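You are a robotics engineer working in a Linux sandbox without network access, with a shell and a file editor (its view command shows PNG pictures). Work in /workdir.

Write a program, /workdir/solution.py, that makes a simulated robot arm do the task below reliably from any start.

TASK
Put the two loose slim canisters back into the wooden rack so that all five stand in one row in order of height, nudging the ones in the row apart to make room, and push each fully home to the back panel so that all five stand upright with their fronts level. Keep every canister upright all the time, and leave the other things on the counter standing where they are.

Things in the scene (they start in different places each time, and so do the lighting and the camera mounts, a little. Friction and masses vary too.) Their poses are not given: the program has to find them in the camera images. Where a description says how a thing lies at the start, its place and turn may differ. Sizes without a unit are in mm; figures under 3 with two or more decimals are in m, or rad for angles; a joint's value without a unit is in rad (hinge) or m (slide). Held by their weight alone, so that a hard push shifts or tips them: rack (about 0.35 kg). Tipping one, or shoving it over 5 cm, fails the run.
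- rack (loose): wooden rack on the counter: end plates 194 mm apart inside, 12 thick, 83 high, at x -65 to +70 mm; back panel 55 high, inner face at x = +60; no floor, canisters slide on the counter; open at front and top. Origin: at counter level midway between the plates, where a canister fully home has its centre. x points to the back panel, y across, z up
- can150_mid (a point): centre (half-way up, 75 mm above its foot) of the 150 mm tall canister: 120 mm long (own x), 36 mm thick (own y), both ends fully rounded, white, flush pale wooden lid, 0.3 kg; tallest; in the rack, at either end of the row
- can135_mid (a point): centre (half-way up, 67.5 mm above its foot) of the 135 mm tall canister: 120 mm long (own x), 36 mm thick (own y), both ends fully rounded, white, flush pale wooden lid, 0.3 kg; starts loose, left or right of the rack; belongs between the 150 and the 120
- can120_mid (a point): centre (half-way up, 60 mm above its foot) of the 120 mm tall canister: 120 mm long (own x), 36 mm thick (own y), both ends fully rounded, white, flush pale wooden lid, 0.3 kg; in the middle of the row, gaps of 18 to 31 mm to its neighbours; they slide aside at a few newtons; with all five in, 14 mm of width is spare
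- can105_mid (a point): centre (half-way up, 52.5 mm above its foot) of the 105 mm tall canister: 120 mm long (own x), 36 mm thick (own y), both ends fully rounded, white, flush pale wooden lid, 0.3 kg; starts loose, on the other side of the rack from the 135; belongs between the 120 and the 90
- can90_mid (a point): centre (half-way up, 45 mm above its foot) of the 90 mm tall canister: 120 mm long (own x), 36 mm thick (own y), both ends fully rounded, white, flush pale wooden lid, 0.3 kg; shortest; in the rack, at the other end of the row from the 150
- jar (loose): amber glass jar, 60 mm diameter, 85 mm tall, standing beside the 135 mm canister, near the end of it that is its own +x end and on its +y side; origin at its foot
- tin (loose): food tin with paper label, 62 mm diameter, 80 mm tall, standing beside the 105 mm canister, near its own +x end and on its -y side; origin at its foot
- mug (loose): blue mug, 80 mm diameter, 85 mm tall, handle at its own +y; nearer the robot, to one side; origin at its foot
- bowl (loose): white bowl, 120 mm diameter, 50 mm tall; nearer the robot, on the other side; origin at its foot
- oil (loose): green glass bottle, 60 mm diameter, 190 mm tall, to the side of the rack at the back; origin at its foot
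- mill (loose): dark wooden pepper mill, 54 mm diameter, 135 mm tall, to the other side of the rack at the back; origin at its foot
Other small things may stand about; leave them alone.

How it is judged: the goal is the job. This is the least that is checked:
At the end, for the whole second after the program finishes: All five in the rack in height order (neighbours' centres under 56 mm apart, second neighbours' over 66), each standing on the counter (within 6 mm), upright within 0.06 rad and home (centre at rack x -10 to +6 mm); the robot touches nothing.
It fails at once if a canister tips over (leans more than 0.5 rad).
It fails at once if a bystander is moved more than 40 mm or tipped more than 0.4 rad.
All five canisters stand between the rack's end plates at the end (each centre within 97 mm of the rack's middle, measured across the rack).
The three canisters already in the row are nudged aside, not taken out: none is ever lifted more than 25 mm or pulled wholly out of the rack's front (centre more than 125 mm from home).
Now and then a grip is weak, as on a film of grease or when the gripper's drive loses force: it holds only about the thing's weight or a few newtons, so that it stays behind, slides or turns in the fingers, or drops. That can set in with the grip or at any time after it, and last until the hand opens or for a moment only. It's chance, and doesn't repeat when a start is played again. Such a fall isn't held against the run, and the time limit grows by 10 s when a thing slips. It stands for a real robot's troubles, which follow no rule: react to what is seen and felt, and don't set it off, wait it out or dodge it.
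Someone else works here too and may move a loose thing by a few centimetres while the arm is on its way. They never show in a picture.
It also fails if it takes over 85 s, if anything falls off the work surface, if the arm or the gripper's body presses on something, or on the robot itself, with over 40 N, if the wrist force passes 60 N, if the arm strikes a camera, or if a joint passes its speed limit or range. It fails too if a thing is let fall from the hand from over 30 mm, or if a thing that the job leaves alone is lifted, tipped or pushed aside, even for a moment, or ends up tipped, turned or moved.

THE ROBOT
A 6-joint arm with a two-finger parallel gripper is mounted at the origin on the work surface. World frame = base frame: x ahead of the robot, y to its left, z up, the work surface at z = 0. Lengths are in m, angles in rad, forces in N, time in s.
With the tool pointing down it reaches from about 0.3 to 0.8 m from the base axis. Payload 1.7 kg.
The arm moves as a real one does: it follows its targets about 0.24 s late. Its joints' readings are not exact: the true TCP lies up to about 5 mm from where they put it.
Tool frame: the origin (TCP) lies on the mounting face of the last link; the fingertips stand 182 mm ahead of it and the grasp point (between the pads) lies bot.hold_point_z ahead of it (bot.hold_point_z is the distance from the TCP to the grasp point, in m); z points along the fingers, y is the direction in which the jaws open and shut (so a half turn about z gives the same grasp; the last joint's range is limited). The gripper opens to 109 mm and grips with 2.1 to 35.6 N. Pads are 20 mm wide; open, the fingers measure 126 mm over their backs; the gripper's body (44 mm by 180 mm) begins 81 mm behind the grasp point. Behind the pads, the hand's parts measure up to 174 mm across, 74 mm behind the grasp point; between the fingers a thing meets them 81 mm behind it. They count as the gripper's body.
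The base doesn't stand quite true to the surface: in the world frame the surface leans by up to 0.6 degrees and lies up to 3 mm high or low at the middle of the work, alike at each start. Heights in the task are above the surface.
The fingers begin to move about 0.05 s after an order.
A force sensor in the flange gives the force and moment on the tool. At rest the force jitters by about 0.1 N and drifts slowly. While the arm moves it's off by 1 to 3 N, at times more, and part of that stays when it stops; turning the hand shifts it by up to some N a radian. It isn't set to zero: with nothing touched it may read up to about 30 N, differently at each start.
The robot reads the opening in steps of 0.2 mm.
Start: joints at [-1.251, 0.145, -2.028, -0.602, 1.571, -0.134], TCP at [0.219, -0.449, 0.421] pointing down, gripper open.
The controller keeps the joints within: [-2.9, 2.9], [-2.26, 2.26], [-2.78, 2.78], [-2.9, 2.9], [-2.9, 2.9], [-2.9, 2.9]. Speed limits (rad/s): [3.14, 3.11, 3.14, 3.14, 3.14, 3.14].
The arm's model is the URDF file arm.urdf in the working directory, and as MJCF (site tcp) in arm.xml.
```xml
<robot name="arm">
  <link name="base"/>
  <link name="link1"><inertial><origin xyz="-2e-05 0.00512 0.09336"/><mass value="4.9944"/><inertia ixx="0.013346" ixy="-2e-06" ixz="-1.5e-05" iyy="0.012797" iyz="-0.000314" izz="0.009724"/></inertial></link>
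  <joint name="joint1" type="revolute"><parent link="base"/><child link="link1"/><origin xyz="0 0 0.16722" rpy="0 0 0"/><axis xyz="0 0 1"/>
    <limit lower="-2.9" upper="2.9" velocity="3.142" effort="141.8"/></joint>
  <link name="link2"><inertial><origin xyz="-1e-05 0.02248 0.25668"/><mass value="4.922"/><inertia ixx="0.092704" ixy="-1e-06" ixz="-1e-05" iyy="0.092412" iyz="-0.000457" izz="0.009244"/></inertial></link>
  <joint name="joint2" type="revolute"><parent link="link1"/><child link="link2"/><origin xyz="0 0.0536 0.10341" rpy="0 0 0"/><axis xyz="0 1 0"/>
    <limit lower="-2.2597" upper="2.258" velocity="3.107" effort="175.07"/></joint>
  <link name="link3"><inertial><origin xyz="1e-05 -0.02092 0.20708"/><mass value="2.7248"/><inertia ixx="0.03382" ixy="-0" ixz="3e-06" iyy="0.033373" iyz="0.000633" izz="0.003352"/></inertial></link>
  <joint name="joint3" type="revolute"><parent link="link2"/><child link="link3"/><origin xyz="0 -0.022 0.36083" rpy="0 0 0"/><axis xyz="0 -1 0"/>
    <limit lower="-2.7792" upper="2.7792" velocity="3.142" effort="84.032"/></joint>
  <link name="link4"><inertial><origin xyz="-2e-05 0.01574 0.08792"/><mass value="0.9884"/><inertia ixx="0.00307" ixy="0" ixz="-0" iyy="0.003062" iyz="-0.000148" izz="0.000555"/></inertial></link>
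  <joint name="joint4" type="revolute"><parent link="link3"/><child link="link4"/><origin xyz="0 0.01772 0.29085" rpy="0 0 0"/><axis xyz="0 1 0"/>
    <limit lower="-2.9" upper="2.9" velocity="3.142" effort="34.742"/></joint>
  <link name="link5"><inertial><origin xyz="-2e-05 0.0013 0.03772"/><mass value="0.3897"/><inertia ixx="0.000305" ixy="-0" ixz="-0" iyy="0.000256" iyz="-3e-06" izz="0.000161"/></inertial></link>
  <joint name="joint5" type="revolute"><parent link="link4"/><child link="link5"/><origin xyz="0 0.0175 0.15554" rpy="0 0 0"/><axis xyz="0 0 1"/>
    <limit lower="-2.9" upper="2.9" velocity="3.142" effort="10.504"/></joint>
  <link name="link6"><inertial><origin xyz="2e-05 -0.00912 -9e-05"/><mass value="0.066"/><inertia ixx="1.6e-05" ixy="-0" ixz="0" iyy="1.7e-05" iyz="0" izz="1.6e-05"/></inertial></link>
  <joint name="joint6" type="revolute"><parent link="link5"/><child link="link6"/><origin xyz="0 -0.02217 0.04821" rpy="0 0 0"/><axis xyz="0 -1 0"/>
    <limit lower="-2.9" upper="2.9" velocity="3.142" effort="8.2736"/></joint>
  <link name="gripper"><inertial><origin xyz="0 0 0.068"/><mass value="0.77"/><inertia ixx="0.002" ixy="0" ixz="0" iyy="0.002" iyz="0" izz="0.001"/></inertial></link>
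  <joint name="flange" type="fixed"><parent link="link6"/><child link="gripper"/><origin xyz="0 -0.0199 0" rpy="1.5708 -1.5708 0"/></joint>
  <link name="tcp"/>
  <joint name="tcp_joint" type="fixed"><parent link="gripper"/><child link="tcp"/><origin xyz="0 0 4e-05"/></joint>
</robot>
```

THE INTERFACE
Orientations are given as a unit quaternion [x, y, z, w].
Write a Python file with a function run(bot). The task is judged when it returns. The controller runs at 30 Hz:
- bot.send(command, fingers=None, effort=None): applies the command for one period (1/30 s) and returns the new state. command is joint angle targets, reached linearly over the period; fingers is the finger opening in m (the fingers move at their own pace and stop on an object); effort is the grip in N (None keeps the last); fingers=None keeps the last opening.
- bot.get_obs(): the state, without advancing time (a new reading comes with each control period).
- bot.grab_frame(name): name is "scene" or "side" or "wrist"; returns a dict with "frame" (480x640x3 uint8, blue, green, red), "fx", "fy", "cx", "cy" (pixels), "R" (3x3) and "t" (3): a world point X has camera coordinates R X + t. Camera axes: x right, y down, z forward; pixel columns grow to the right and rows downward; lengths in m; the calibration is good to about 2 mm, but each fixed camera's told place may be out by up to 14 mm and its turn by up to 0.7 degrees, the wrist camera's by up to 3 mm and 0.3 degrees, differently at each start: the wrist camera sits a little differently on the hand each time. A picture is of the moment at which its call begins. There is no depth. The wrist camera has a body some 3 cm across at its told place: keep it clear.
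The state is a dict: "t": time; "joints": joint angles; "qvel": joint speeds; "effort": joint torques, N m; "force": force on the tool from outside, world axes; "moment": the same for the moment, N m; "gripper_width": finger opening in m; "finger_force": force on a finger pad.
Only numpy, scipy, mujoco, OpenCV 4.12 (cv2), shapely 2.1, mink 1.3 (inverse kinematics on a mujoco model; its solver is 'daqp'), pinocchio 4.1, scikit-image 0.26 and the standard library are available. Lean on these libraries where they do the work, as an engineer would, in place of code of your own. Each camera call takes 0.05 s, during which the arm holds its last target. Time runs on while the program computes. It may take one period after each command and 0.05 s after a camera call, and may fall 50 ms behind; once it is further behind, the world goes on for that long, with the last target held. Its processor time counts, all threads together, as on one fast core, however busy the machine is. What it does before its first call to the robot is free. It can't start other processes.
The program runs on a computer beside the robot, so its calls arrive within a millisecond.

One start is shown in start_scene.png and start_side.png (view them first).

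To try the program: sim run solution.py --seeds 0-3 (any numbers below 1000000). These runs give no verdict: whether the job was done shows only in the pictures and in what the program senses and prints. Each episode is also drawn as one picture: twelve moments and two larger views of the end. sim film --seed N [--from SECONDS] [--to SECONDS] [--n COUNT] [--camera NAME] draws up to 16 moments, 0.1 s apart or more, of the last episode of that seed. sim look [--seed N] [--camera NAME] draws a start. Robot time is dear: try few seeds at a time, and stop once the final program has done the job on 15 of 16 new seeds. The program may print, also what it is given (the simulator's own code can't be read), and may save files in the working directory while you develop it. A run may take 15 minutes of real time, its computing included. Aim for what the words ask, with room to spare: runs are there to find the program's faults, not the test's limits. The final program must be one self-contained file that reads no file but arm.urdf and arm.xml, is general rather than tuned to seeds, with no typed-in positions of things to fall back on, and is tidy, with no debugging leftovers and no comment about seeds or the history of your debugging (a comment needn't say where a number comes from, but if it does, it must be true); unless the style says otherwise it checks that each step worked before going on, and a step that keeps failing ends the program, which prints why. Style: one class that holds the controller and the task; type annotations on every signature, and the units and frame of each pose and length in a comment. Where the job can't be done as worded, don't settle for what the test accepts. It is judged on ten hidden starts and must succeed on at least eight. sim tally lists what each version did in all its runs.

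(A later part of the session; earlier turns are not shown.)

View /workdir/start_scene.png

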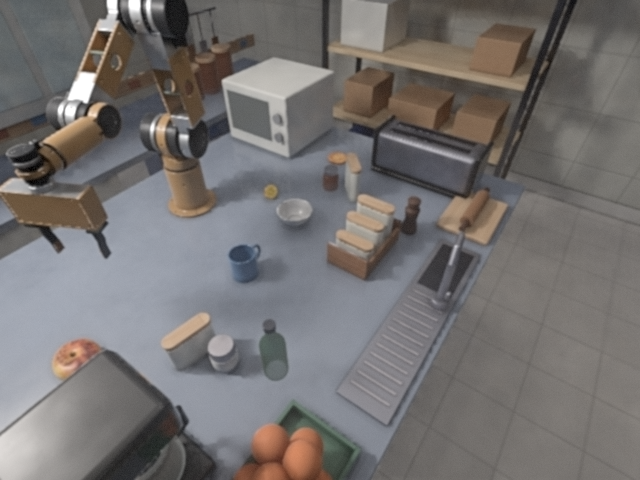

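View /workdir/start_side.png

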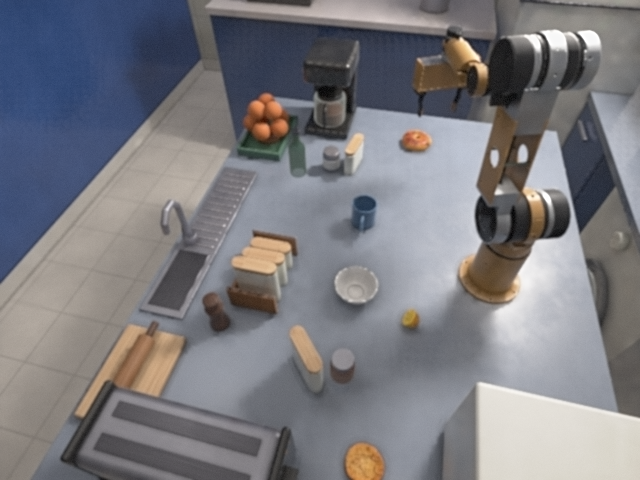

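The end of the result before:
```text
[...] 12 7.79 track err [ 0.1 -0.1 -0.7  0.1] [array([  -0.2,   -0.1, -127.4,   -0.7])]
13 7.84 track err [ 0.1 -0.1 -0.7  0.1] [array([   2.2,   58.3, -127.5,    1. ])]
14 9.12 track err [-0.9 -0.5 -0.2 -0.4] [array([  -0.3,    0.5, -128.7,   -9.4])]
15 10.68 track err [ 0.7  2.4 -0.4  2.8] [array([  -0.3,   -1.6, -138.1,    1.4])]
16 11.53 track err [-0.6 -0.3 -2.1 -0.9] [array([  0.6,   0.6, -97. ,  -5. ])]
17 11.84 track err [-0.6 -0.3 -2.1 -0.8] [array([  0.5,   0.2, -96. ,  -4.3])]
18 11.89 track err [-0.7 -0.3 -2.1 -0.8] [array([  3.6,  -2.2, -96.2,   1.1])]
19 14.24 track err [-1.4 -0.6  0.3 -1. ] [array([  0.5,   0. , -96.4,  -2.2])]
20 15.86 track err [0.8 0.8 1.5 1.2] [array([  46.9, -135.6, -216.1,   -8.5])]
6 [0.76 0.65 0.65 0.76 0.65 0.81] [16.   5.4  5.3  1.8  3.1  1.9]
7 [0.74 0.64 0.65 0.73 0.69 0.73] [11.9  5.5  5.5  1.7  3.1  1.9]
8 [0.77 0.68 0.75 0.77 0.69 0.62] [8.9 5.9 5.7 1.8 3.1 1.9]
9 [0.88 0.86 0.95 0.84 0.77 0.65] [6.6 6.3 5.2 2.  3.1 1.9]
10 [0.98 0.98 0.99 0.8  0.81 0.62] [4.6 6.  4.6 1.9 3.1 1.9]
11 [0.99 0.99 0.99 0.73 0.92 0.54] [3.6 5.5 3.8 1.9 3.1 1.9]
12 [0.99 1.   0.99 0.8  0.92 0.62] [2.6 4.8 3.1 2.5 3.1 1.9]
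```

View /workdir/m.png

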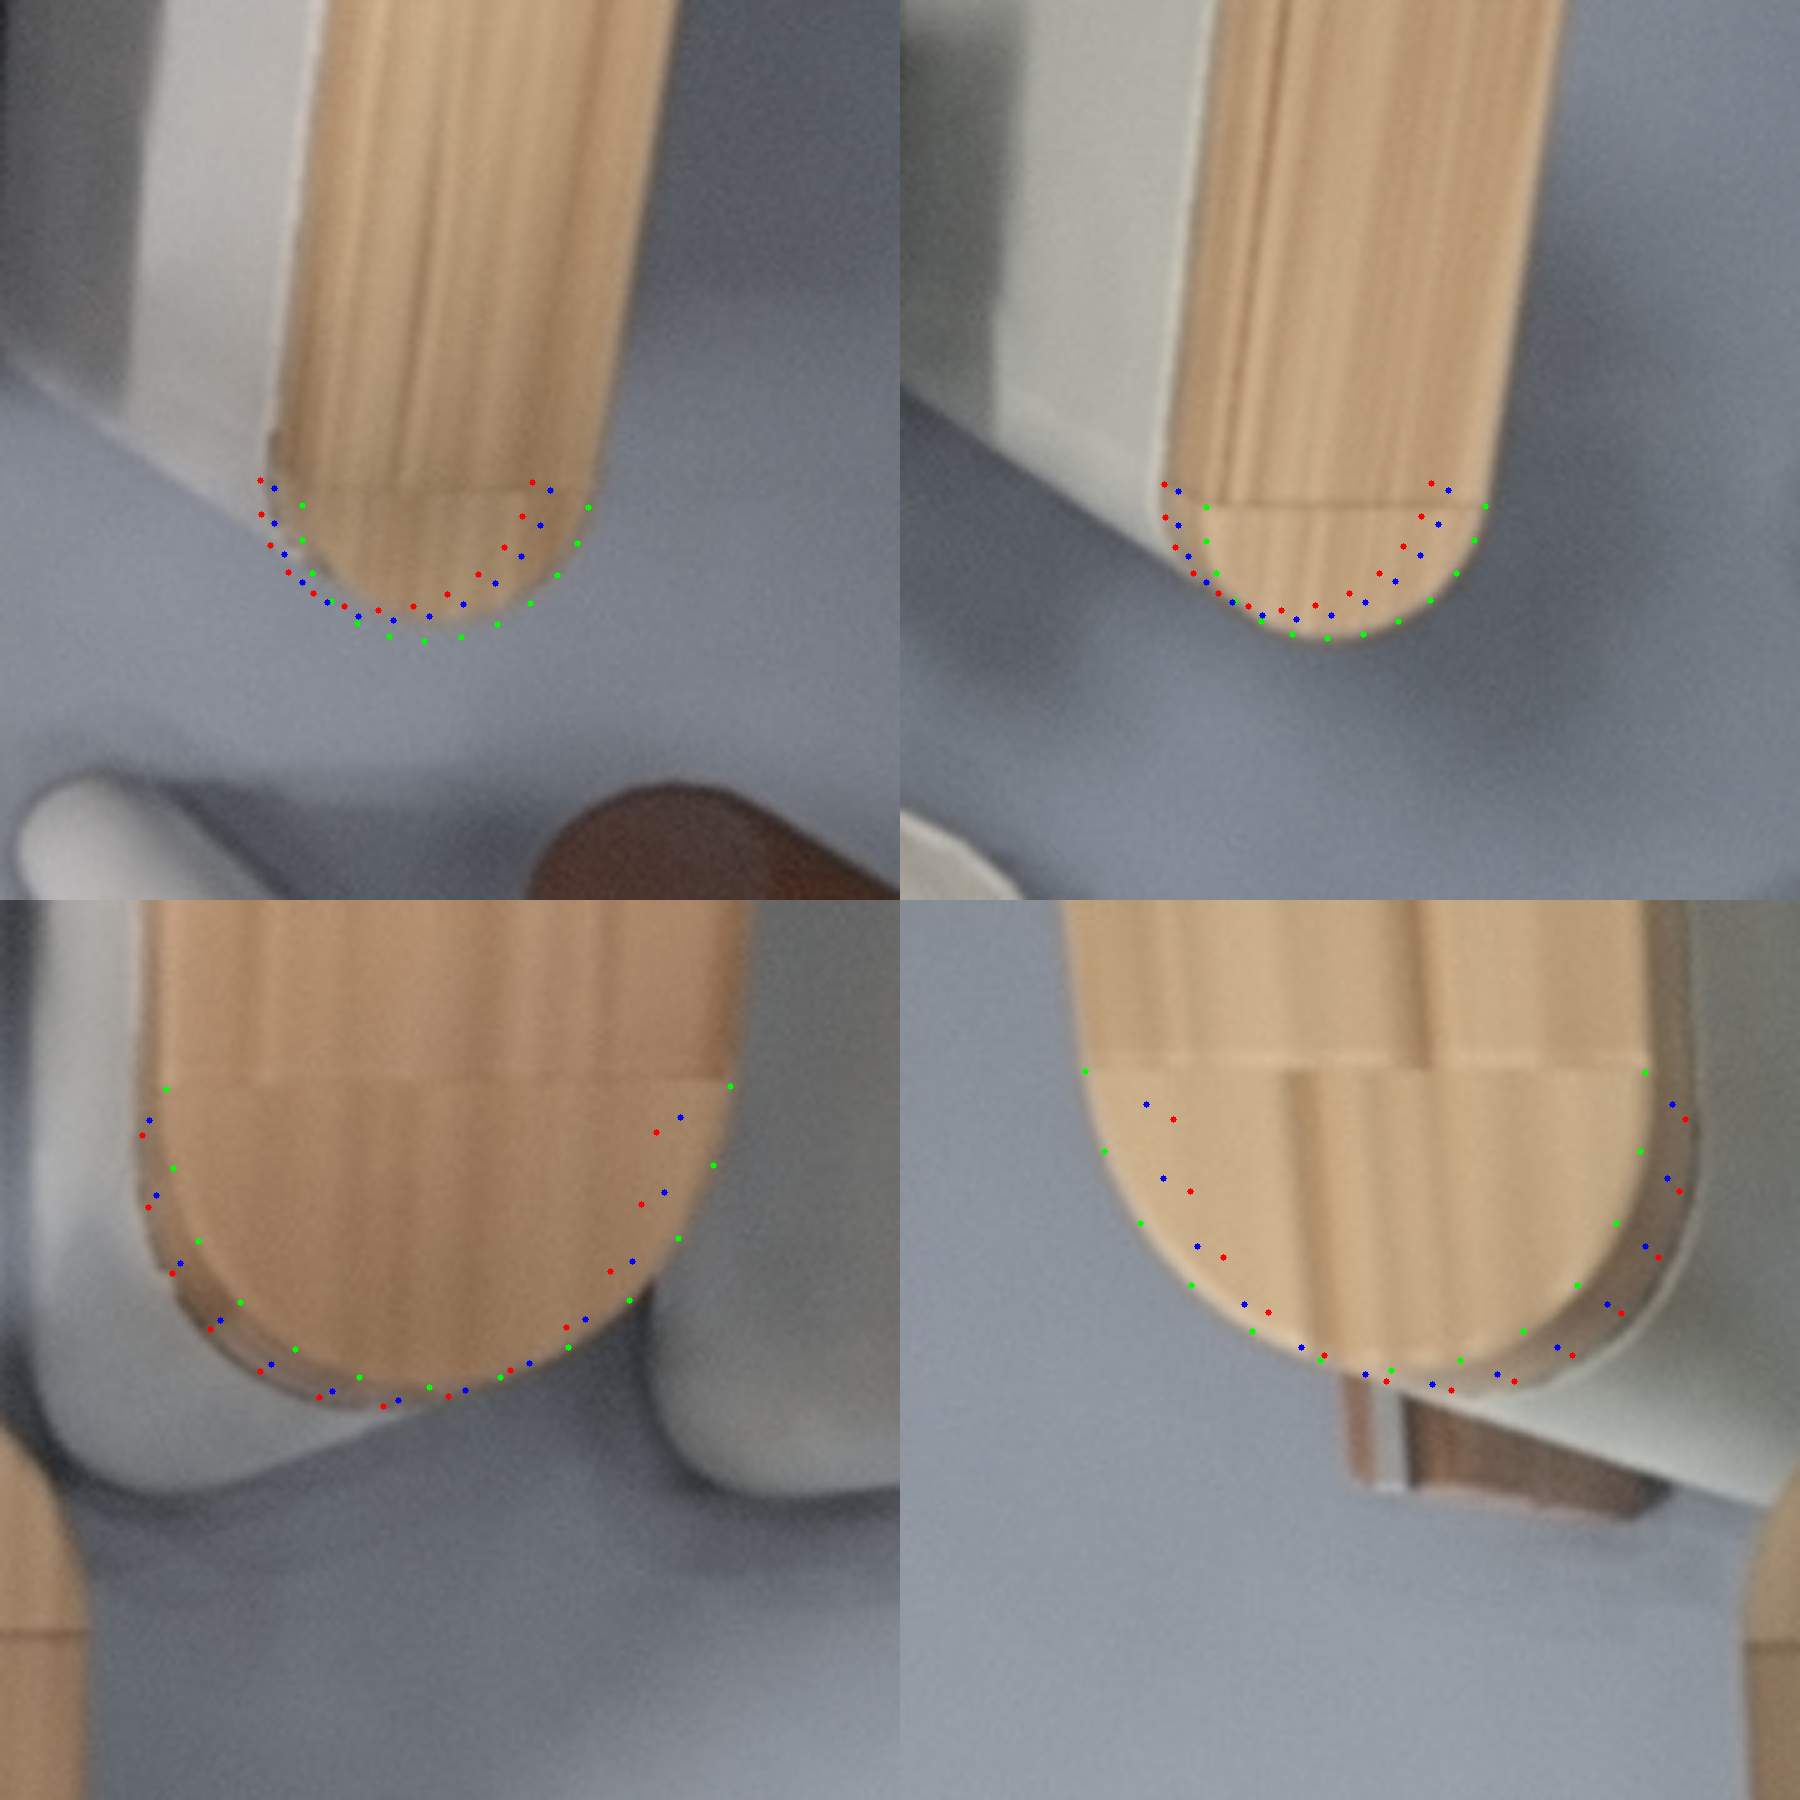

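```bash
cd /workdir; python - <<'E'
import sys; sys.path.insert(0,'dev')
from show import *
from survey import fk,ik,down
L=load(2); g=np.array(L['log'])
for r in g[(g[:,0]>10.3)&(g[:,0]<14.9)][::2]:
    q=ik(r[1:4]+[0,0,TIP],down(r[4]),r[5:11])
    print('%.2f'%r[0],(r[1:4]*1000).round(1),((fk(r[5:11])[0]-[0,0,TIP]-r[1:4])*1000).round(1),((r[5:11]-q)*1000).round(1),r[11:14].round(1),r[15].round(1))
E
```

```text
10.31 [ 625.2 -106.   149.7] [ 0.3 -2.8 19.4] [ -4.1 -30.5  20.5  42.3   0.1  -8.1] [ 0.5  0.2 -8. ] 0.0
10.38 [ 625.2 -105.9  143.7] [ 0.8  1.5 16.8] [  2.6 -27.2  16.   34.8   0.   -1.7] [-0.8  0.2 -8. ] 0.0
10.44 [ 625.2 -105.9  141.6] [0.8 2.5 9. ] [  4.1 -14.8   9.   20.5   0.    0.7] [-0.   0.2 -9.2] 0.0
10.51 [ 625.2 -105.9  141.3] [0.7 2.5 2.1] [ 4.1 -3.6  3.6  8.4  0.   1.1] [-0.  -0.1 -9.2] 0.0
10.57 [ 625.2 -105.9  141.3] [ 0.7  2.5 -0.7] [4.1 1.  1.3 2.8 0.  1.2] [ 0.  -0.1 -9.5] 0.0
10.64 [ 625.2 -105.9  141.3] [ 0.7  2.5 -0.4] [4.1 1.3 1.1 0.4 0.  1.2] [ 0.1 -0.1 -8.5] 0.0
10.76 [ 625.2 -105.9  141.3] [ 0.6  1.8 -0.3] [ 3.   1.3  1.1 -0.2 -0.   1.2] [-0.1  0.2 -8.9] 0.0
10.82 [ 625.2 -105.8  141. ] [ 0.5  1.2 -0. ] [ 2.   0.7  1.4  0.7 -0.   1.2] [-0.1 -0.2 -8.8] 0.0
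10.89 [ 625.2 -105.6  139.2] [0.4 0.5 1.7] [ 1.  -2.7  2.9  5.8 -0.   1.8] [-0.1 -0.4 -8.4] 0.0
10.96 [ 625.2 -105.3  134.8] [ 0.1 -0.   6.1] [  0.1 -11.    5.4  14.9  -0.    2.6] [-0.  -0.5 -8.8] 0.0
11.03 [ 625.3 -105.   128.2] [ 0.  -0.3 11.9] [ -0.5 -21.1   8.3  23.9   0.    3.4] [-0.3 -0.2 -7.6] 0.0
11.09 [ 625.3 -104.9  120.8] [ 0.  -0.4 14.8] [ -0.6 -26.7   9.6  29.2  -0.    2.3] [-0.7  0.  -7.7] 0.0
11.16 [ 625.3 -104.8  113.6] [-0.1 -0.4 14. ] [ -0.7 -26.6   8.5  30.3   0.    1.4] [-0.1  0.2 -8.1] 0.0
11.22 [ 625.3 -104.8  107.7] [-0.2 -0.4 10.6] [ -0.7 -21.5   6.   26.6   0.    0.9] [ 0.1 -0.5 -8.4] 0.0
11.29 [ 625.3 -104.8  104.2] [-0.3 -0.4  5.5] [ -0.7 -12.7   3.1  18.1   0.    0.6] [-0.6  0.1 -8.9] 0.0
11.36 [ 625.3 -104.8  103. ] [-0.3 -0.4  0.5] [-0.7 -3.2  0.6  8.3  0.   0.5] [-0.7 -0.6 -9.7] 0.0
11.43 [ 625.3 -104.8  102.9] [-0.3 -0.4 -2.2] [-0.7  2.5 -0.7  1.8  0.   0.3] [-0.3 -0.  -9. ] 0.0
11.49 [ 625.3 -104.8  102.9] [-0.2 -0.4 -2.2] [-0.7  3.3 -0.7 -0.8  0.   0.3] [-0.4 -0.3 -8.7] 0.0
11.61 [ 625.3 -104.8  102.9] [-0.2 -0.4 -2.1] [-0.7  3.3 -0.8 -1.5  0.   0.2] [-0.4  0.  -8.7] 0.0
11.68 [ 625.3 -104.8  102.9] [-0.2 -0.4 -2.1] [-0.7  3.3 -0.8 -1.5 -0.   0.1] [-0.6 -0.5 -8.6] 0.0
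11.74 [ 625.3 -104.8  102.9] [-0.2 -0.4 -2.1] [-0.7  3.3 -0.8 -1.5 -0.   0.1] [-0.5 -0.3 -8.7] 0.0
11.81 [ 625.3 -104.8  102.9] [-0.2 -0.4 -2.1] [-0.7  3.3 -0.8 -1.5 -0.1  0.1] [ 0.2 -1.1 -9.4] 30.0
11.97 [ 625.3 -104.8  102.9] [-0.2 -0.4 -1.8] [-0.7  2.7 -0.9 -1.4  0.   0.1] [  0.2  -0.2 -12.5] 30.0
12.04 [ 625.3 -104.7  102.9] [-0.2 -0.5 -1.5] [-0.9  2.4 -0.8 -1.5  0.   0.3] [ -0.2  -0.6 -12.9] 30.0
12.11 [ 625.3 -103.5  103.2] [-0.3 -1.7 -1.3] [-2.7  2.5 -0.5 -2.   0.  -0.1] [ -0.2  -0.  -13.2] 30.0
12.18 [ 625.8 -100.4  103.6] [-0.7 -4.7 -1.1] [-7.5  2.3 -0.5 -2.8 -0.1 -3.2] [ -0.1  -0.4 -13.1] 30.0
12.24 [626.7 -95.8 103.7] [-1.4 -7.8 -0.5] [-12.6   1.2  -1.3  -3.7  -0.1  -9.8] [  0.1  -1.1 -13.3] 30.0
12.31 [627.8 -90.6 103.8] [-1.9 -9.3  0. ] [-15.   -0.3  -2.7  -4.5  -0.1 -14.2] [  0.1  -1.  -12.8] 30.0
12.38 [629.  -85.4 103.8] [-2.2 -9.1  0.1] [-14.9  -1.3  -4.4  -5.2  -0.  -14.8] [ -0.1  -0.4 -12.8] 30.0
12.44 [630.1 -80.2 103.8] [-2.6 -8.3 -0.4] [-13.7  -2.1  -6.3  -3.9   0.  -14.6] [  0.4  -0.4 -12.7] 30.0
12.51 [631.2 -75.  103.8] [-2.9 -7.6 -0.5] [-12.7  -3.   -7.6  -3.1   0.  -14. ] [ -0.2  -1.  -12.9] 30.0
12.57 [632.2 -70.4 103.8] [-2.5 -6.8  0.3] [-11.4  -3.9  -6.9  -2.7  -0.5 -12.7] [  0.1   0.  -13.5] 30.0
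12.64 [632.9 -67.4 103.8] [-1.8 -4.9  1.4] [-8.1 -4.5 -4.9 -2.2 -0.7 -9.3] [ -0.8  -1.1 -12.2] 30.0
12.71 [633.1 -66.3 103.8] [-0.9 -1.9  2.2] [-3.2 -4.8 -2.7 -1.4 -0.7 -4.8] [ -0.2  -1.1 -12.3] 30.0
12.78 [633.2 -66.1 103.8] [-0.3  0.3  2.5] [ 0.5 -4.5 -1.1 -0.8 -0.7 -1.5] [ -0.2  -0.1 -12.6] 30.0
12.84 [633.2 -66.1 103.8] [-0.1  0.9  2.2] [ 1.5 -3.5 -0.4 -0.6 -0.7 -0. ] [ -0.1  -0.7 -12.3] 30.0
12.91 [633.2 -66.1 103.8] [-0.   0.9  1.5] [ 1.4 -2.4 -0.3 -0.3 -0.7  0.3] [ -0.2  -0.9 -12.8] 30.0
12.97 [633.1 -66.4 103.8] [0.1 1.2 0.9] [ 1.9 -1.5 -0.2 -0.1 -0.7  0.8] [ -0.5  -1.  -12.5] 30.0
13.04 [632.8 -68.  103.8] [0.4 2.8 0.5] [ 4.5 -0.6  0.4  0.2 -0.7  3.4] [ -0.2  -1.  -12.6] 30.0
13.11 [632.1 -71.7 103.8] [1.1 6.3 0.3] [10.1  0.2  1.6  0.9 -0.4  9.2] [  0.2  -0.5 -12.6] 30.0
13.18 [631.2 -76.6 103.8] [1.8 9.5 0.3] [15.3  0.8  3.1  1.7  0.7 13.4] [ -0.2   0.4 -12.7] 30.0
13.24 [630.2 -81.9 103.8] [ 2.3 10.4  0.3] [16.9  1.5  4.5  2.5  0.7 14.5] [ -0.1   0.7 -13.1] 30.0
13.31 [629.2 -87.1 103.8] [2.6 9.7 0.3] [15.9  2.   5.7  3.1  0.6 14.4] [ -0.1   0.9 -13. ] 30.0
13.38 [628.2 -92.3 103.8] [2.8 8.7 0.3] [14.3  2.5  6.6  3.7  0.6 14.1] [  0.6  -0.2 -13. ] 30.0
13.44 [627.2 -97.6 103.8] [ 2.5  7.9 -0.4] [13.1  2.9  5.7  4.1  0.6 13.6] [ -0.1   0.3 -12.9] 30.0
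13.51 [ 626.2 -102.4  103.8] [ 2.   7.3 -1.3] [11.9  3.2  4.   4.5  0.6 12.7] [ -0.    0.4 -12.6] 30.0
13.57 [ 625.6 -105.9  103.8] [ 1.4  5.5 -2.1] [9.  3.3 2.5 4.7 0.6 9.9] [ -0.3  -0.3 -13.3] 30.0
13.64 [ 625.3 -107.4  103.8] [ 0.7  2.6 -2.5] [4.2 3.4 1.6 4.8 0.6 5.5] [  0.2  -0.5 -12.6] 30.0
13.71 [ 625.3 -107.6  103.8] [ 0.1  0.  -2.5] [0.1 3.4 0.9 3.7 0.6 1.8] [ -0.8  -0.7 -12.9] 30.0
13.78 [ 625.3 -107.6  103.7] [-0.1 -0.9 -2.1] [-1.4  2.9  0.6  2.5  0.6  0.1] [  0.2   0.  -12.8] 30.0
13.84 [ 625.6 -107.7  103.2] [-0.4 -0.9 -1. ] [-1.5  0.5 -0.5  2.5  0.6 -0.4] [ -0.1  -0.3 -13. ] 30.0
13.91 [ 626.1 -107.8  102.2] [-0.9 -0.8  0.4] [-1.6 -2.9 -2.2  2.8  0.6 -0.6] [ -0.1   0.1 -12.9] 30.0
13.97 [ 626.6 -107.8  101.3] [-1.3 -0.7  1.5] [-1.6 -5.7 -3.7  2.9  0.6 -0.6] [ -0.2   0.  -13.2] 30.0
14.04 [ 626.7 -107.9  101.1] [-1.4 -0.7  2.1] [-1.7 -6.5 -4.2  1.7  0.3 -0.6] [ -0.3   0.1 -13. ] 30.0
14.11 [ 626.7 -107.9  101.1] [-1.3 -0.7  1.9] [-1.7 -5.9 -4.2  0.6  0.3 -0.7] [  0.4   0.1 -12.7] 30.0
14.18 [ 626.7 -107.9  101.1] [-1.3 -0.7  1.1] [-1.7 -4.5 -4.2  0.4  0.3 -0.6] [  0.    0.  -12.6] 30.0
14.24 [ 626.7 -107.9  101.1] [-1.2 -0.7  0.3] [-1.7 -3.1 -3.9  0.4  0.3 -0.6] [ -0.3   0.1 -13. ] 30.0
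14.36 [ 626.7 -107.9  101.1] [-0.7 -0.9  0.1] [-1.7 -1.5 -2.   0.2  0.2 -0.7] [-0.5 -0.1 -9.4] 0.0
14.43 [ 626.7 -107.9  101.1] [-0.2 -1.   1.2] [-1.7 -1.5 -0.3 -1.9 -0.  -0.6] [ 0.1 -0.3 -8.6] 0.0
14.49 [ 626.7 -107.9  101.1] [ 0.  -0.9  1.5] [-1.4 -1.5  0.5 -2.  -0.  -0.7] [-0.  -0.1 -8.7] 0.0
14.56 [ 626.7 -107.9  101.1] [ 0.1 -0.6  1.5] [-0.9 -1.5  0.5 -2.  -0.  -0.6] [-0.2 -0.2 -9.1] 0.0
14.62 [ 626.7 -107.9  101.1] [ 0.1 -0.4  1.3] [-0.5 -1.1  0.5 -2.2 -0.  -0.6] [-0.4  0.  -8.8] 0.0
14.69 [ 626.7 -107.9  102.5] [ 0.2 -0.2 -0.4] [-0.3  2.3 -0.3 -5.9 -0.  -0.6] [-0.1 -0.  -9.1] 0.0
14.76 [ 626.7 -107.9  107.5] [ 0.2 -0.2 -5.4] [ -0.1  12.7  -3.  -19.   -0.   -0.6] [-0.4 -0.3 -9.2] 0.0
14.82 [ 626.7 -107.9  117.2] [  0.4  -0.2 -14.4] [ -0.1  31.2  -7.9 -41.5  -0.   -0.7] [-0.2 -0.4 -9.5] 0.0
14.89 [ 626.7 -107.9  130.5] [  0.2  -0.1 -24. ] [ -0.1  46.8 -14.2 -56.   -0.   -0.7] [ -0.3   0.3 -10.6] 0.0
```

```bash
cd /workdir; python - <<'E'
s=open('solution.py').read()
def rep(a,b):
    global s
    assert s.count(a)==1,(s.count(a),a)
    s=s.replace(a,b)
def between(a,b,new):
    global s
    i=s.index(a); j=s.index(b,i); s=s[:i]+new+s[j:]
rep("0.060, 0.018, 0.008","0.060, 0.018, 0.012")
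rep("from collections.abc import","from collections import deque\nfrom collections.abc import")
rep("from skimage.graph import MCP_Geometric\n","from skimage.graph import MCP_Geometric\nfrom skimage.morphology import remove_small_objects\n")
between("        # Weighting the colour","        falls =",'''        # Weighting the colour by brightness keeps a blurred edge in its place, except at
        # the foot of a shaded flank, where it would favour the flank's upper edge.
        above = project(view, place(points + (0, 0, LID_BAND), pose))
        flank = (points[:, 2] < parts[0][:, 2].min() + 1e-6) & (((pixels - above) * normals).sum(axis=1) > 2.5)
        profiles = np.where(flank[:, None], 130 * sample(view["warmth"], lines, 0),
                            sample(view["light"], lines, 0) * sample(view[channel], lines, 0))
''')
rep("        blocked = tall | taken[:-1][slices[:-1] > level - 0.005].any(axis=0)\n",
"        blocked = taken[:-1][slices[:-1] > level - 0.005].any(axis=0)\n        blocked = tall | drop_specks(blocked)\n")
rep("from skimage.morphology import remove_small_objects\n","")
rep("def distances(",'''def drop_specks(blocked: Array) -> Array:
    """The map without patches smaller than a coin; those are the edges of shadows."""
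    _, patches, stats, _ = cv2.connectedComponentsWithStats(blocked.astype(np.uint8))
    return blocked & (stats[patches, cv2.CC_STAT_AREA] * CELL ** 2 > 0.018 ** 2)


def distances(''')
between("    def step(","    def wait(",'''    def step(self, hand: Array) -> None:
        """Send the hand to a world pose for one period.

        The joint targets lead by their speed, and lean against what friction leaves over."""
        turn = mink.SO3.from_z_radians(hand[3]) @ mink.SO3.from_x_radians(np.pi)
        self.reach_task.set_target(mink.SE3.from_rotation_and_translation(turn, hand[:3] + (0, 0, TIP)))
        for _ in range(2):
            speeds = mink.solve_ik(self.target, [self.reach_task], 1.0, "daqp", damping=1e-6, limits=self.limits)
            self.target.integrate_inplace(speeds, 1.0)
        wanted = (self.target.q + LEAD * RATE * (self.target.q - self.recent[-1])
                  + np.clip(0.7 * (self.recent[0] - self.state["joints"]), -0.003, 0.003))
        self.recent.append(self.target.q.copy())
        self.command = self.command + np.clip(wanted - self.command, -JOINT_SPEED / RATE, JOINT_SPEED / RATE)
        self.hand = np.array(hand)
        self.state = self.bot.send(self.command, self.opening, self.effort)

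''')
rep("LEAD = 0.135  #","JOINT_SPEED = 2.7  # rad/s, at most\nLEAD = 0.125  #")
rep("        self.hand = self.measured_hand()  # world","        self.recent = deque([self.command], maxlen=4)  # rad, joint angles wanted over the arm's dead time\n        self.hand = self.measured_hand()  # world")
rep("        self.target.update(self.command)\n        self.wait(0.2)\n",'''        self.target.update(self.command)
        self.recent.extend([self.command] * self.recent.maxlen)
        self.wait(0.4)

    def settle(self) -> None:
        """Wait, briefly, until the hand stands within half a millimetre of where it was sent."""
        for _ in range(12):
            if np.abs(self.measured_hand() - self.hand)[:3].max() < 0.0005:
                return
            self.step(self.hand)
''')
between("    def move(","    def travel(",'''    def move(self, waypoints: Sequence[Array], speed: float, watch: Callable[[], bool] | None = None,
             every: int = 6) -> bool:
        """Take the hand smoothly through world poses at `speed` (m/s), calling `watch` every so many periods.

        Stops and returns False on a bump, on a failing grip, or if `watch` returns False."""
        path = np.array([self.hand, *waypoints])
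        legs = np.diff(path, axis=0)
        turn_rate = min(1.3, 6.5 * speed)  # rad/s
        times = np.r_[0, np.cumsum(np.maximum(np.linalg.norm(legs[:, :3], axis=1) / speed,
                                              np.abs(legs[:, 3]) / turn_rate) + 1e-6)]
        ramp = np.hanning(round(RATE * (0.28 + 0.6 * speed)) + 2)[1:-1]
        ticks = np.arange(1 - len(ramp), times[-1] * RATE + len(ramp) + 2) / RATE
        poses = np.stack([np.convolve(np.interp(ticks, times, column), ramp / ramp.sum(), "valid")
                          for column in path.T], axis=1)
        resting, trusted = self.wrist_force(), self.held and self.gripping()
        for tick, pose in enumerate(poses):
            self.step(pose)
            trouble = None
            if np.linalg.norm(self.wrist_force() - resting) > BUMP:
                trouble = "the hand bumped into something"
            elif trusted and not self.gripping():
                trouble = "the grip has weakened"
            elif watch and tick % every == every - 1 and not watch():
                trouble = "the canister is not where it should be"
            if trouble:
                self.halt()
                return self.setback(trouble)
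        return True

''')
between("    def gripping(","    def setback(",'''    def pinching(self) -> bool:
        """Whether the fingers stand a canister's thickness apart."""
        return abs(self.state["gripper_width"] - 2 * RADIUS) < 0.002

    def gripping(self) -> bool:
        """Whether they also press about as hard as ordered."""
        return self.pinching() and self.state["finger_force"] > 0.7 * self.effort

''')
rep('''    def track(self, view: View, height: int, free: Sequence[int] = (0, 1, 2, 3)) -> bool:
        """Update a canister's pose if its lid shows close to where it is expected."""
''','''    def track(self, view: View, height: int, free: Sequence[int] = (0, 1, 2, 3)) -> bool:
        """Update the `free` entries of a canister's pose if its lid shows close to where it is expected."""
''')
rep('''        good = quality > 0.7 and visible > (0.25 if 2 in free else 0.1) and abs(pose[2] - guess[2]) < 0.009
''','''        its_height = height == self.held or abs(pose[2] - guess[2]) < 0.009
        good = quality > 0.7 and visible > (0.2 if 2 in free else 0.1) and its_height
''')
rep("FAST, collect, every=9, settle=0)","FAST, collect, every=9)")
rep("lid[:2]) < 0.025)","lid[:2]) < 0.04)")
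between("    # ------------------------------------------------------------ gripping","def run(bot",'''    # ------------------------------------------------------------ gripping

    def grip(self, height: int, behind: float, depth: float) -> bool:
        """Grip a canister `behind` its centre and `depth` below its lid (m), looking before closing in."""
        def hand_at(above_lid: float) -> Array:
            return compose(self.cans[height], (-behind, -self.skew, height / 1000 + above_lid, 0))

        def unmoved() -> bool:
            expected = self.cans[height]
            return self.track(self.look(), height) and np.linalg.norm(self.cans[height][:2] - expected[:2]) < 0.006

        self.opening, self.effort = OPEN, GRIP
        if not self.travel(hand_at(HOVER), BRISK):
            return False
        self.settle()
        if not unmoved():
            return self.setback(f"the {height} mm canister has been moved")
        if not self.move([hand_at(HOVER - 0.008), hand_at(-depth)], STEADY, unmoved, every=4):
            return False
        self.fingers(0.0)
        view = self.look()
        if not (self.gripping() and self.track(view, height)):
            return self.setback(f"the grip on the {height} mm canister is no good")
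        self.held, self.in_hand = height, relative(view["hand"], self.cans[height])
        self.skew = self.in_hand[1] - self.in_hand[0] * self.in_hand[3]
        return True

    def firmly_held(self) -> bool:
        """Whether the held canister still sits in the fingers as it did when gripped."""
        view = self.look()
        return (self.gripping() and self.track(view, self.held)
                and np.linalg.norm((relative(view["hand"], self.cans[self.held]) - self.in_hand)[:3]) < 0.0045)

    def shift(self, poses: Sequence[Array], speed: float, watch: Callable[[], bool] | None = None) -> bool:
        """Take the held canister through world poses."""
        hands = [pose - np.r_[0, 0, self.in_hand[2:]] for pose in poses]
        return self.move([compose(hand, np.r_[-self.in_hand[:2], 0, 0]) for hand in hands], speed, watch)

    def put_down(self, pose: Array) -> bool:
        """Stand the held canister at a world pose and let go. The grip is eased first, so
        that the canister gives in the fingers if it meets the counter early."""
        self.effort = SOFT_GRIP if compose(self.hand, self.in_hand)[2] < pose[2] + 0.015 else GRIP
        done = self.shift([pose + (0, 0, 0.0005, 0)], STEADY)
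        self.settle()
        self.cans[self.held] = at_height(compose(self.measured_hand(), self.in_hand), pose[2])
        self.release()
        return done

    def release(self) -> None:
        self.held = None
        self.fingers(OPEN - 0.004)

    def back_off(self) -> None:
        """Let go of whatever is in the fingers and rise clear of it."""
        if self.held or self.state["finger_force"] > 0.5:
            self.release()
        self.move([at_height(self.hand, max(self.hand[2], self.ground + OVERVIEW_Z))], BRISK)

    # ------------------------------------------------------------ making room

    def slide(self, height: int, stops: Sequence[float]) -> bool:
        """Grip a canister of the row, ease it off the counter, and take it to each of `stops` (rack y, m)."""
        self.cans[height] = facing(self.cans[height], self.rack[3])
        if not self.grip(height, 0.0, DEPTH - 0.003):
            return False
        if not self.track_rack(self.look(), [self.rack]):
            return self.setback("the rack has been moved")
        x, y, z, _ = self.in_rack(height)
        lifted = [compose(self.rack, (min(x, -0.002), across, z + 0.004, 0)) for across in (y, *stops)]
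        for leg in [lifted[:2], *([pose] for pose in lifted[2:])]:
            if not self.shift(leg, CAREFUL):
                return False
        if not self.firmly_held():
            return self.setback(f"the {height} mm canister has slipped")
        return self.put_down(compose(self.rack, (0, stops[-1], z, 0)))

    def gap(self, height: int) -> float:
        """Width (m) of the gap in which a loose canister belongs."""
        taller, shorter = NEIGHBOURS[height]
        return abs(self.in_rack(taller)[1] - self.in_rack(shorter)[1]) - 2 * RADIUS

    def gaps_open(self) -> bool:
        return min(self.gap(135), self.gap(105)) > 2 * RADIUS + 0.002

    def make_room(self) -> bool:
        """Slide the tallest to its end plate, then push the shortest to the other with the middle one."""
        if not self.inspect_rack():
            return False
        if self.gaps_open():
            return True
        side, end = self.tall_side, INSIDE - RADIUS - 0.0005
        if side * self.in_rack(150)[1] < end - 0.002 and not self.slide(150, [side * end]):
            return False
        if not self.slide(120, [-side * (end - 2 * RADIUS), 0.0]):
            return False
        self.cans[90] = compose(self.rack, (self.in_rack(90)[0], -side * end, 0, 0))
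        return self.inspect_rack() and (self.gaps_open() or self.setback("the gaps are still too narrow"))

    # ------------------------------------------------------------ fetching

    def slot(self, height: int, x: float, z: float) -> Array:
        """World pose in line with a canister's gap, at rack x and z (m)."""
        y = np.mean([self.in_rack(h)[1] for h in NEIGHBOURS[height]])
        return compose(self.rack, (x, y, z, 0))

    def scout(self, height: int) -> list[View]:
        """Fly from the rack to above a loose canister, taking pictures of the counter between."""
        views: list[View] = []

        def collect() -> bool:
            views.append(self.look())
            return True

        self.opening = 0.0
        can = self.cans[height]
        self.cans[height] = facing(can, (np.arctan2(can[1], can[0]) + self.rack[3]) / 2)
        front = compose(self.rack, (-0.23, -0.04 * np.sign(self.in_rack(height)[1]), MAP_Z, 0))
        above = compose(at_height(self.cans[height], MAP_Z), (-0.05, 0, 0, 0))
        self.move([front, above], 0.8 * FAST, collect, every=7)
        self.settle()
        collect()
        return views

    def plan_carry(self, height: int, views: list[View]) -> tuple[Array, float, float]:
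        """Plan to carry a canister as low as it can go, so that a slip leaves it standing.

        Returns its path to the mouth of its gap (world poses, but z above the counter), and
        how far behind its centre and below its lid to grip it (m)."""
        start, goal = self.cans[height][PLANAR], self.slot(height, MOUTH, 0)[PLANAR]
        corner = np.minimum(start, goal)[:2] - 0.22
        shape = np.ceil((np.abs(start - goal)[:2] + 0.44) / CELL).astype(int)
        solid = [place(part, self.rack) for part in RACK_PARTS]
        solid += [place(BODIES[h], pose) for h, pose in self.cans.items() if h != height]
        maps, tall = room_maps(views, place(BODIES[height], self.cans[height]), solid, self.ground, corner, shape)
        spine = np.c_[np.linspace(-SPINE, SPINE, 5), np.zeros(5)]

        def hand_room(states: Array, behind: float, level: float) -> Array:
            """Room (m) between the gripper's body and tall things."""
            if level + height / 1000 - DEPTH + BODY_Z > TALL_Z:
                return np.ones(states.shape[:-1])
            return room_at(tall, corner, states, np.c_[np.full(5, -behind), np.linspace(-0.07, 0.07, 5)]) - 0.025

        def rooms(states: Array) -> Array:
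            """Room (m) round the canister and the hand, at each level."""
            return np.array([np.minimum(room_at(room, corner, states, spine) - RADIUS,
                                        hand_room(states, TAIL_GRIP / 2, level)) for room, level in zip(maps, LEVELS)])

        def margins(states: Array) -> Array:
            """Room (m) needed. Where the canister stands it does fit, whatever the map says."""
            away = np.linalg.norm((states - start) * (1, 1, SPINE), axis=-1)
            return np.minimum(MARGIN, room_at(maps[0], corner, start, spine) - RADIUS - 0.003 + 0.3 * away)

        def cost(states: Array) -> Array:
            least = margins(states) + 0.002
            return np.min([base + (np.maximum(0.035 - room, 0) / 0.01) ** 2 + 1e3 * (room < least)
                           for base, room in zip(LEVEL_COSTS, rooms(states))], axis=0)

        states = cheapest_path(start, goal, cost)
        path = stepped_path(states, np.take(LEVELS, np.argmax(rooms(states) >= margins(states), axis=0)))
        cramped = hand_room(start, TAIL_GRIP, 0) < 0.005
        balanced = path[:, 2].max() > LEVELS[0]  # so that it cannot swing in a weak grip
        if cramped:
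            balanced = hand_room(start, 0, 0) > hand_room(start, TAIL_GRIP, 0)
        fits_half_in = room_at(maps[0], corner, self.slot(height, HAND_STOP, 0)[PLANAR], spine[:1]) > RADIUS + MARGIN
        return path, 0.0 if balanced and fits_half_in else TAIL_GRIP, SHALLOW if cramped else DEPTH

    def fetch(self, height: int) -> bool:
        """Bring a loose canister into the front of its gap and stand it there."""
        if not self.inspect_rack():
            return False
        views = self.scout(height)
        if not self.find_again(views[-1], height):
            return self.setback(f"the {height} mm canister is not to be seen")
        x, y, _, yaw = relative(self.slot(height, 0, 0), self.cans[height])
        if not (x > ENTERED and abs(y) < 0.006 and abs(yaw) < 0.1):
            path, behind, depth = self.plan_carry(height, views)
            if not (self.grip(height, behind, depth) and self.carry(path) and self.run_in()):
                return False
        self.loose.discard(height)
        return True

    def carry(self, path: Array) -> bool:
        """Take the held canister along its path, watching how it sits in the fingers."""
        start = self.cans[self.held]
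        path[0, PLANAR] = start[PLANAR]
        counter = np.column_stack([path[:, :2], np.linspace(start[2], self.ground, len(path)), path[:, 3]])
        landings = np.r_[counter[:1], counter[path[:, 2] <= LEVELS[0]]]
        path[:, 2] += counter[:, 2]
        if (self.shift([start + (0, 0, LEVELS[0], 0)], CAREFUL) and self.firmly_held()
                and self.shift(path, CARRY, self.firmly_held)):
            return True
        return self.rescue(landings)

    def run_in(self) -> bool:
        """From the mouth of its gap, take the held canister in as far as the fingers can go."""
        height = self.held
        level = self.hand[2] + self.in_hand[2] - self.ground
        inside = self.slot(height, HAND_STOP + self.in_hand[0], 0)
        landings = np.linspace(inside, self.slot(height, MOUTH, 0), 16) if level < LEVELS[1] - 0.01 else inside[None]
        self.settle()
        view = self.look()
        if not all([self.track(view, h, (0, 1)) for h in NEIGHBOURS[height]]):
            self.setback("the row has been moved")
            return self.rescue(landings)
        inside = self.slot(height, HAND_STOP + self.in_hand[0], 0)
        lined_up = [self.slot(height, MOUTH + 0.008, level), inside + (0, 0, level, 0)]
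        if not (self.firmly_held() and self.shift(lined_up, STEADY) and self.firmly_held()):
            return self.rescue(landings)
        return self.put_down(inside)

    def rescue(self, landings: Array) -> bool:
        """Stand a slipping canister on the nearest of `landings` (free world poses on the counter)."""
        height, view = self.held, self.look()
        if self.track(view, height):
            self.in_hand = relative(view["hand"], self.cans[height])
        now = compose(self.hand, self.in_hand)
        landing = min(landings, key=lambda pose: np.linalg.norm(pose[:2] - now[:2]))
        if now[2] < landing[2] + 2 * LEVELS[0]:
            self.put_down(at_height(now, landing[2]))
        elif self.pinching() and self.shift([at_height(landing, now[2])], CARRY):
            self.put_down(landing)
        else:
            self.cans[height] = at_height(now, landing[2])
        return self.setback(f"the {height} mm canister has to be picked up again")

    # ------------------------------------------------------------ pushing home

    def push_home(self, height: int) -> bool:
        """Push a canister of the row to the back panel with the shut fingers."""
        def hand_at(x: float, y: float) -> Array:
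            """World pose of the hand when it has pushed the canister's centre to rack x, its near end at rack y."""
            return compose(self.rack, (x - self.push_reach, y - self.skew, height / 1000 - SHALLOW, 0))

        over = self.ground + (height + 15) / 1000 + 0.012
        above = at_height(hand_at(*self.in_rack(height)[:2] - (0.012, 0)), over)
        if not self.move([at_height(self.hand, max(self.hand[2], over)), above], BRISK):
            return False
        self.fingers(0.0)
        if not self.track(self.look(), height, (0, 1, 3)):
            return self.setback(f"the {height} mm canister has been moved")
        x, y, _, yaw = self.in_rack(height)
        if not self.move([hand_at(x - 0.012, y - SPINE * yaw)], STEADY):
            return False
        if x < -0.025:
            if not self.move([hand_at(-0.012, y)], CAREFUL):
                return False
            self.settle()
            self.cans[height] = compose(self.rack, (-0.012, y, 0, 0))
            view = self.look()
            if not self.track(view, height, (0, 1, 3)):
                return self.setback(f"the {height} mm canister does not go in")
            self.push_reach = relative(view["hand"], self.cans[height])[0]
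            _, y, _, yaw = self.in_rack(height)
            y += SPINE * yaw
        if not self.move([hand_at(0, y)], CAREFUL / 2):
            return False
        self.settle()
        self.cans[height] = compose(self.rack, (0, y, 0, 0))
        return self.move([hand_at(-0.010, y), at_height(hand_at(-0.010, y), over)], STEADY)

    def level_fronts(self) -> bool:
        """Check the row, and push whichever canisters still stand proud."""
        if not self.inspect_rack():
            return False
        proud = [h for h in self.row() if self.in_rack(h)[0] < -0.002]
        for height in proud:
            if not self.push_home(height):
                return False
        return not proud

    # ------------------------------------------------------------ the job

    def insist(self, what: str, action: Callable[[], bool], tries: int = 4) -> None:
        """Try a step until it works; give up on the job if it keeps failing."""
        for _ in range(tries):
            if action():
                print(f"{self.state['t']:.1f} s: done: {what}")
                return
            self.back_off()
        raise RuntimeError(f"could not {what} in {tries} tries")

    def do_job(self) -> None:
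        self.insist("find the canisters", self.survey)
        self.insist("make room in the row", self.make_room)
        mouth = compose(self.rack, (MOUTH, 0, 0, 0))
        for height in sorted(self.loose, key=lambda h: np.linalg.norm(self.cans[h][:2] - mouth[:2])):
            self.insist(f"fetch the {height} mm canister", lambda: self.fetch(height))
            self.insist(f"push the {height} mm canister home", lambda: self.push_home(height))
        self.insist("level the fronts", self.level_fronts)


''')
rep("        self.travel(compose(at_height(self.rack, self.ground), (-0.05, -0.06 * self.tall_side, OVERVIEW_Z, 0)))\n",
"        self.travel(compose(at_height(self.rack, self.ground), (-0.05, -0.06 * self.tall_side, OVERVIEW_Z, 0)))\n        self.settle()\n")
rep("FAST, BRISK, CARRY, CAREFUL = 0.50, 0.22, 0.17, 0.08  # m/s","FAST, BRISK, CARRY, STEADY, CAREFUL = 0.50, 0.22, 0.17, 0.11, 0.08  # m/s")
rep("OPEN = 0.054","BODY_Z = 0.085  # m, from the fingertips up to the gripper's body\nOPEN = 0.054")
rep("TAIL_GRIP = 0.026","ENTERED = -0.100  # rack x from which a canister's nose is guided by its neighbours\nTALL_Z = 0.195  # clears the oil bottle\nTAIL_GRIP = 0.026")
rep("\n# Canisters and rack (m)","PLANAR = [0, 1, 3]  # a pose's x, y and yaw\n\n# Canisters and rack (m)")
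rep("\n\n# ---------------------------------------------------------------- controller",'''

def stepped_path(states: Array, needed: Array) -> Array:
    """Poses along `states` that go straight up in good time to the heights `needed`, and down only once."""
    needed = ndimage.maximum_filter1d(needed, 5)
    levels = np.minimum(np.maximum.accumulate(needed), np.maximum.accumulate(needed[::-1])[::-1])
    path = [np.insert(states[0], 2, levels[0])]
    for state, level in zip(states[1:], levels[1:]):
        pose = np.insert(state, 2, level)
        if level != path[-1][2]:
            path.append(at_height(path[-1], level) if level > path[-1][2] else at_height(pose, path[-1][2]))
        path.append(pose)
    return np.array(path)


# ---------------------------------------------------------------- controller''')
open('solution.py','w').write(s)
E
dev/go.sh 0-3; python dev/plan.py 0 1 2 3
```

```text
seed 0: ran (69.6 s, 0.43 s of it while the program computed)
  peaks (forces smoothed over 0.04 s; joint_speed as a share of its limit): {'wrist_N': 7.2, 'joint_speed': 0.38}
  printed:
    tag 32736
    3.3 s: done: find the canisters
      5.3 rack [ 554.8  -60.1    3.5 -221. ] 150:[ -1.  -64.    2.2] 120:[-2.4  1.  -3. ] 90:[-0.9 61.9 -0. ] skew 0.0 reach 70.0
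    9.0 s: the 150 mm canister has slipped
      11.5 rack [ 554.8  -60.9    3.5 -220.2] 150:[ -2.5 -79.6 -10.8] 120:[-2.6  1.9 -8.2] 90:[-1.1 62.7 -1.2] skew -0.9 reach 70.0
      18.6 rack [ 555.1  -60.5    4.1 -219.8] 150:[ -2.7 -79.9  -5. ] 120:[ 0.4 -1.5  2.1] 90:[-1.6 78.2  0.1] skew -0.2 reach 70.0
    18.6 s: done: make room in the row
      19.3 rack [ 555.1  -60.5    3.9 -219.7] 150:[ -2.8 -80.   -5.4] 120:[ 0.1 -1.7  1.1] 90:[-1.5 78.2  2.9] skew -0.2 reach 70.0
      22.1 plan 0.19s 105 n 21 levels [0.007] raised 0 (0.026, 0.023)
    30.6 s: done: fetch the 105 mm canister
    35.6 s: done: push the 105 mm canister home
      36.5 rack [ 555.2  -60.4    3.5 -220.1] 150:[ -2.9 -80.1  -5.3] 120:[ 0.3 -1.6  3.9] 105:[-0.1 38.8  7.4] 90:[-1.9 78.7  5.4] skew -0.3 reach 67.9
      39.4 plan 0.16s 135 n 32 levels [0.007, 0.097] raised 4 (0.0, 0.023)
    50.8 s: the 135 mm canister has to be picked up again
      53.0 rack [ 555.2  -60.4    3.4 -219.8] 150:[ -2.9 -80.1  -3.7] 120:[ 0.3 -1.6  2. ] 105:[-0.1 38.6  8.4] 90:[-1.8 78.7  5. ] skew -0.6 reach 67.9
    55.0 s: done: fetch the 135 mm canister
    60.5 s: done: push the 135 mm canister home
      62.0 rack [ 555.3  -60.4    3.2 -219.4] 150:[ -3.  -80.4  -7.5] 135:[ -0.7 -42.1 -11.9] 120:[ 0.2 -1.5  8.1] 105:[-0.1 38.6  8.4] 90:[-1.9 78.7  4.2] skew -0.6 reach 67.9
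      68.2 rack [ 555.4  -60.4    3.  -219.5] 150:[ -0.6 -80.6  -2.3] 135:[ -0.8 -42.2 -11.8] 120:[ 0.1 -1.7  8.5] 105:[-0.2 38.5  8.7] 90:[-2.  78.7  5.1] skew -0.6 reach 67.9
    68.2 s: done: level the fronts
    end 68.2
seed 1: ran (71.1 s, 0.55 s of it while the program computed)
  peaks (forces smoothed over 0.04 s; joint_speed as a share of its limit): {'wrist_N': 4.95, 'joint_speed': 0.44}
  printed:
    tag 8878
    3.3 s: done: find the canisters
      5.7 rack [603.7 -53.8   4.1 191.3] 150:[-1.7 60.  -3.9] 120:[-1.1 -2.  -0.2] 90:[ -2.1 -57.6  -3. ] skew 0.0 reach 70.0
      17.9 rack [603.7 -53.9   4.2 190.8] 150:[ 0.6 78.8  2.3] 120:[0.7 0.5 1.2] 90:[ -2.6 -78.2   0.9] skew 2.3 reach 70.0
    17.9 s: done: make room in the row
      18.8 rack [603.6 -53.9   4.2 191.2] 150:[ 0.7 78.6  1.1] 120:[0.8 0.6 0. ] 90:[ -2.6 -78.1   0.9] skew 2.3 reach 70.0
      21.5 plan 0.18s 105 n 24 levels [0.007, 0.097] raised 4 (0.0, 0.023)
    32.6 s: the 105 mm canister has to be picked up again
      34.6 rack [603.6 -53.8   4.5 190.7] 150:[ 0.6 78.4  3.1] 120:[0.8 0.4 2.2] 90:[ -2.7 -78.3   3.3] skew 2.1 reach 70.0
    36.5 s: done: fetch the 105 mm canister
    41.8 s: done: push the 105 mm canister home
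      43.1 rack [603.7 -54.    3.7 191.7] 150:[ 0.6 78.7  0.8] 120:[0.7 0.7 0.6] 105:[ -0.3 -38.4 -14.5] 90:[ -2.8 -78.4  -2.3] skew 2.1 reach 67.7
      46.5 plan 0.20s 135 n 49 levels [0.007] raised 0 (0.026, 0.023)
    57.2 s: done: fetch the 135 mm canister
    62.1 s: done: push the 135 mm canister home
      63.6 rack [603.8 -53.9   3.5 191.6] 150:[ 0.5 78.2  0.9] 135:[ -0.5  39.5 -19.4] 120:[ 0.6  0.4 -4.6] 105:[ -0.4 -38.5 -16.7] 90:[ -2.9 -78.4  -1. ] skew 2.4 reach 67.7
      69.7 rack [603.9 -53.9   3.5 190.6] 150:[ 0.4 78.1  3.2] 135:[ -0.5  39.5 -16.5] 120:[ 0.6  0.4 -2.8] 105:[ -0.4 -38.5 -16.7] 90:[ -0.4 -78.3  -4.5] skew 2.4 reach 67.7
    69.7 s: done: level the fronts
    end 69.7
seed 2: ran (54.9 s, 0.48 s of it while the program computed)
  peaks (forces smoothed over 0.04 s; joint_speed as a share of its limit): {'wrist_N': 8.16, 'joint_speed': 0.58}
  printed:
    tag 2457
    3.3 s: done: find the canisters
      5.5 rack [ 627.6 -107.     3.2 -189.2] 150:[ -2.1 -59.6  -4.8] 120:[-2.9  0.1 -4.4] 90:[-1.2 61.  -1.1] skew 0.0 reach 70.0
      17.5 rack [ 627.5 -108.8    3.5 -191.3] 150:[ -0.2 -77.7  -4.1] 120:[ 0.3 -1.4 -2.5] 90:[-1.5 78.  -0.6] skew 0.2 reach 70.0
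    17.5 s: done: make room in the row
      18.4 rack [ 627.4 -108.8    3.6 -190.7] 150:[ -0.2 -77.7  -4.4] 120:[ 0.5 -1.4 -3.7] 90:[-1.3 78.  -1.5] skew 0.2 reach 70.0
      20.8 plan 0.14s 135 n 11 levels [0.007] raised 0 (0.026, 0.023)
    28.0 s: done: fetch the 135 mm canister
    33.1 s: done: push the 135 mm canister home
      34.5 rack [ 627.7 -108.7    2.6 -190.5] 150:[ -0.4 -78.5  -5.3] 135:[ -1.2 -41.1 -28.4] 120:[ 0.1 -1.5 -2.7] 90:[-1.5 77.8 -0.2] skew -0.1 reach 67.0
      37.2 plan 0.22s 105 n 43 levels [0.007] raised 0 (0.026, 0.023)
    47.5 s: done: fetch the 105 mm canister
    52.4 s: done: push the 105 mm canister home
      53.4 rack [ 627.7 -108.6    2.3 -191.1] 150:[ -0.4 -78.7  -5.1] 135:[ -1.2 -41.2 -28.5] 120:[ 0.1 -1.5 -0.1] 105:[-0.3 37.4 -6.3] 90:[-1.8 78.1  0.8] skew -0.4 reach 67.2
    53.4 s: done: level the fronts
    end 53.4
seed 3: ran (88.46 s, 0.47 s of it while the program computed)
  peaks (forces smoothed over 0.04 s; joint_speed as a share of its limit): {'wrist_N': 4.58, 'joint_speed': 0.38}
  printed:
    tag 29403
    3.3 s: done: find the canisters
      5.4 rack [ 573.6 -119.4    5.4   27.2] 150:[ -1.8 -60.    3.3] 120:[-1.  -3.2  0.9] 90:[-2.9 59.2  0.5] skew 0.0 reach 70.0
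      17.3 rack [ 573.7 -121.1    5.8   24.7] 150:[  0.7 -77.3   4.6] 120:[ 0.6 -1.   4. ] 90:[-2.4 78.1  1.2] skew 0.5 reach 70.0
    17.3 s: done: make room in the row
      18.0 rack [ 573.6 -121.1    5.8   24.3] 150:[  0.8 -77.3   4.7] 120:[ 0.8 -1.1  4.1] 90:[-2.2 78.   1. ] skew 0.5 reach 70.0
      21.0 plan 0.22s 105 n 37 levels [0.007, 0.097] raised 19 (0.0, 0.023)
    32.8 s: the 105 mm canister has to be picked up again
      34.8 rack [ 573.6 -121.     5.8   24.6] 150:[  0.8 -77.3   4.1] 120:[ 0.6 -0.9  2.8] 90:[-2.3 78.3 -4.9] skew 0.1 reach 70.0
    36.9 s: done: fetch the 105 mm canister
    42.1 s: done: push the 105 mm canister home
      43.0 rack [ 573.7 -120.9    5.1   24.9] 150:[  0.7 -77.4   4.2] 120:[ 0.5 -1.2  3.1] 105:[ -0.9  38.  -10.8] 90:[-2.3 78.5 -1.7] skew 0.1 reach 69.7
      46.2 plan 0.29s 135 n 49 levels [0.007, 0.097] raised 11 (0.026, 0.023)
    50.5 s: the 135 mm canister has to be picked up again
      53.8 rack [ 573.7 -120.9    5.    24. ] 150:[  0.7 -77.4   4.6] 120:[ 0.5 -1.2  3.6] 105:[ -0.9  38.  -10.4] 90:[-2.4 78.5 -0.7] skew 0.2 reach 69.7
      56.8 plan 0.23s 135 n 47 levels [0.007, 0.097] raised 11 (0.026, 0.023)
    70.3 s: the 135 mm canister has to be picked up again
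      72.5 rack [ 573.7 -120.9    5.2   24.8] 150:[  0.7 -77.5   5.1] 120:[ 0.5 -0.8 -2.5] 105:[ -0.9  38.1 -11.1] 90:[-2.3 78.4 -2. ] skew 0.3 reach 69.7
    74.8 s: done: fetch the 135 mm canister
    79.5 s: done: push the 135 mm canister home
      80.9 rack [ 573.7 -120.9    4.9   24. ] 150:[  0.7 -77.8   4.8] 135:[ -0.4 -39.4 -11.9] 120:[ 0.5 -0.7  2.7] 105:[-0.9 38.  -9.9] 90:[-2.4 78.4 -1. ] skew 0.3 reach 69.3
      87.0 rack [ 573.8 -120.9    4.8   25. ] 150:[  0.6 -77.8   3.3] 135:[ -0.5 -39.4 -13. ] 120:[ 0.4 -0.9  2.8] 105:[ -1.   38.  -10.8] 90:[-0.1 78.5 -7.4] skew 0.3 reach 69.3
    87.0 s: done: level the fronts
    end 87.0
seed 0 drawn, picture: /workdir/pics/film_21_0.png
seed 1 drawn, picture: /workdir/pics/film_21_1.png
seed 2 drawn, picture: /workdir/pics/film_21_2.png
seed 3 drawn, picture: /workdir/pics/film_21_3.png
4 run
```

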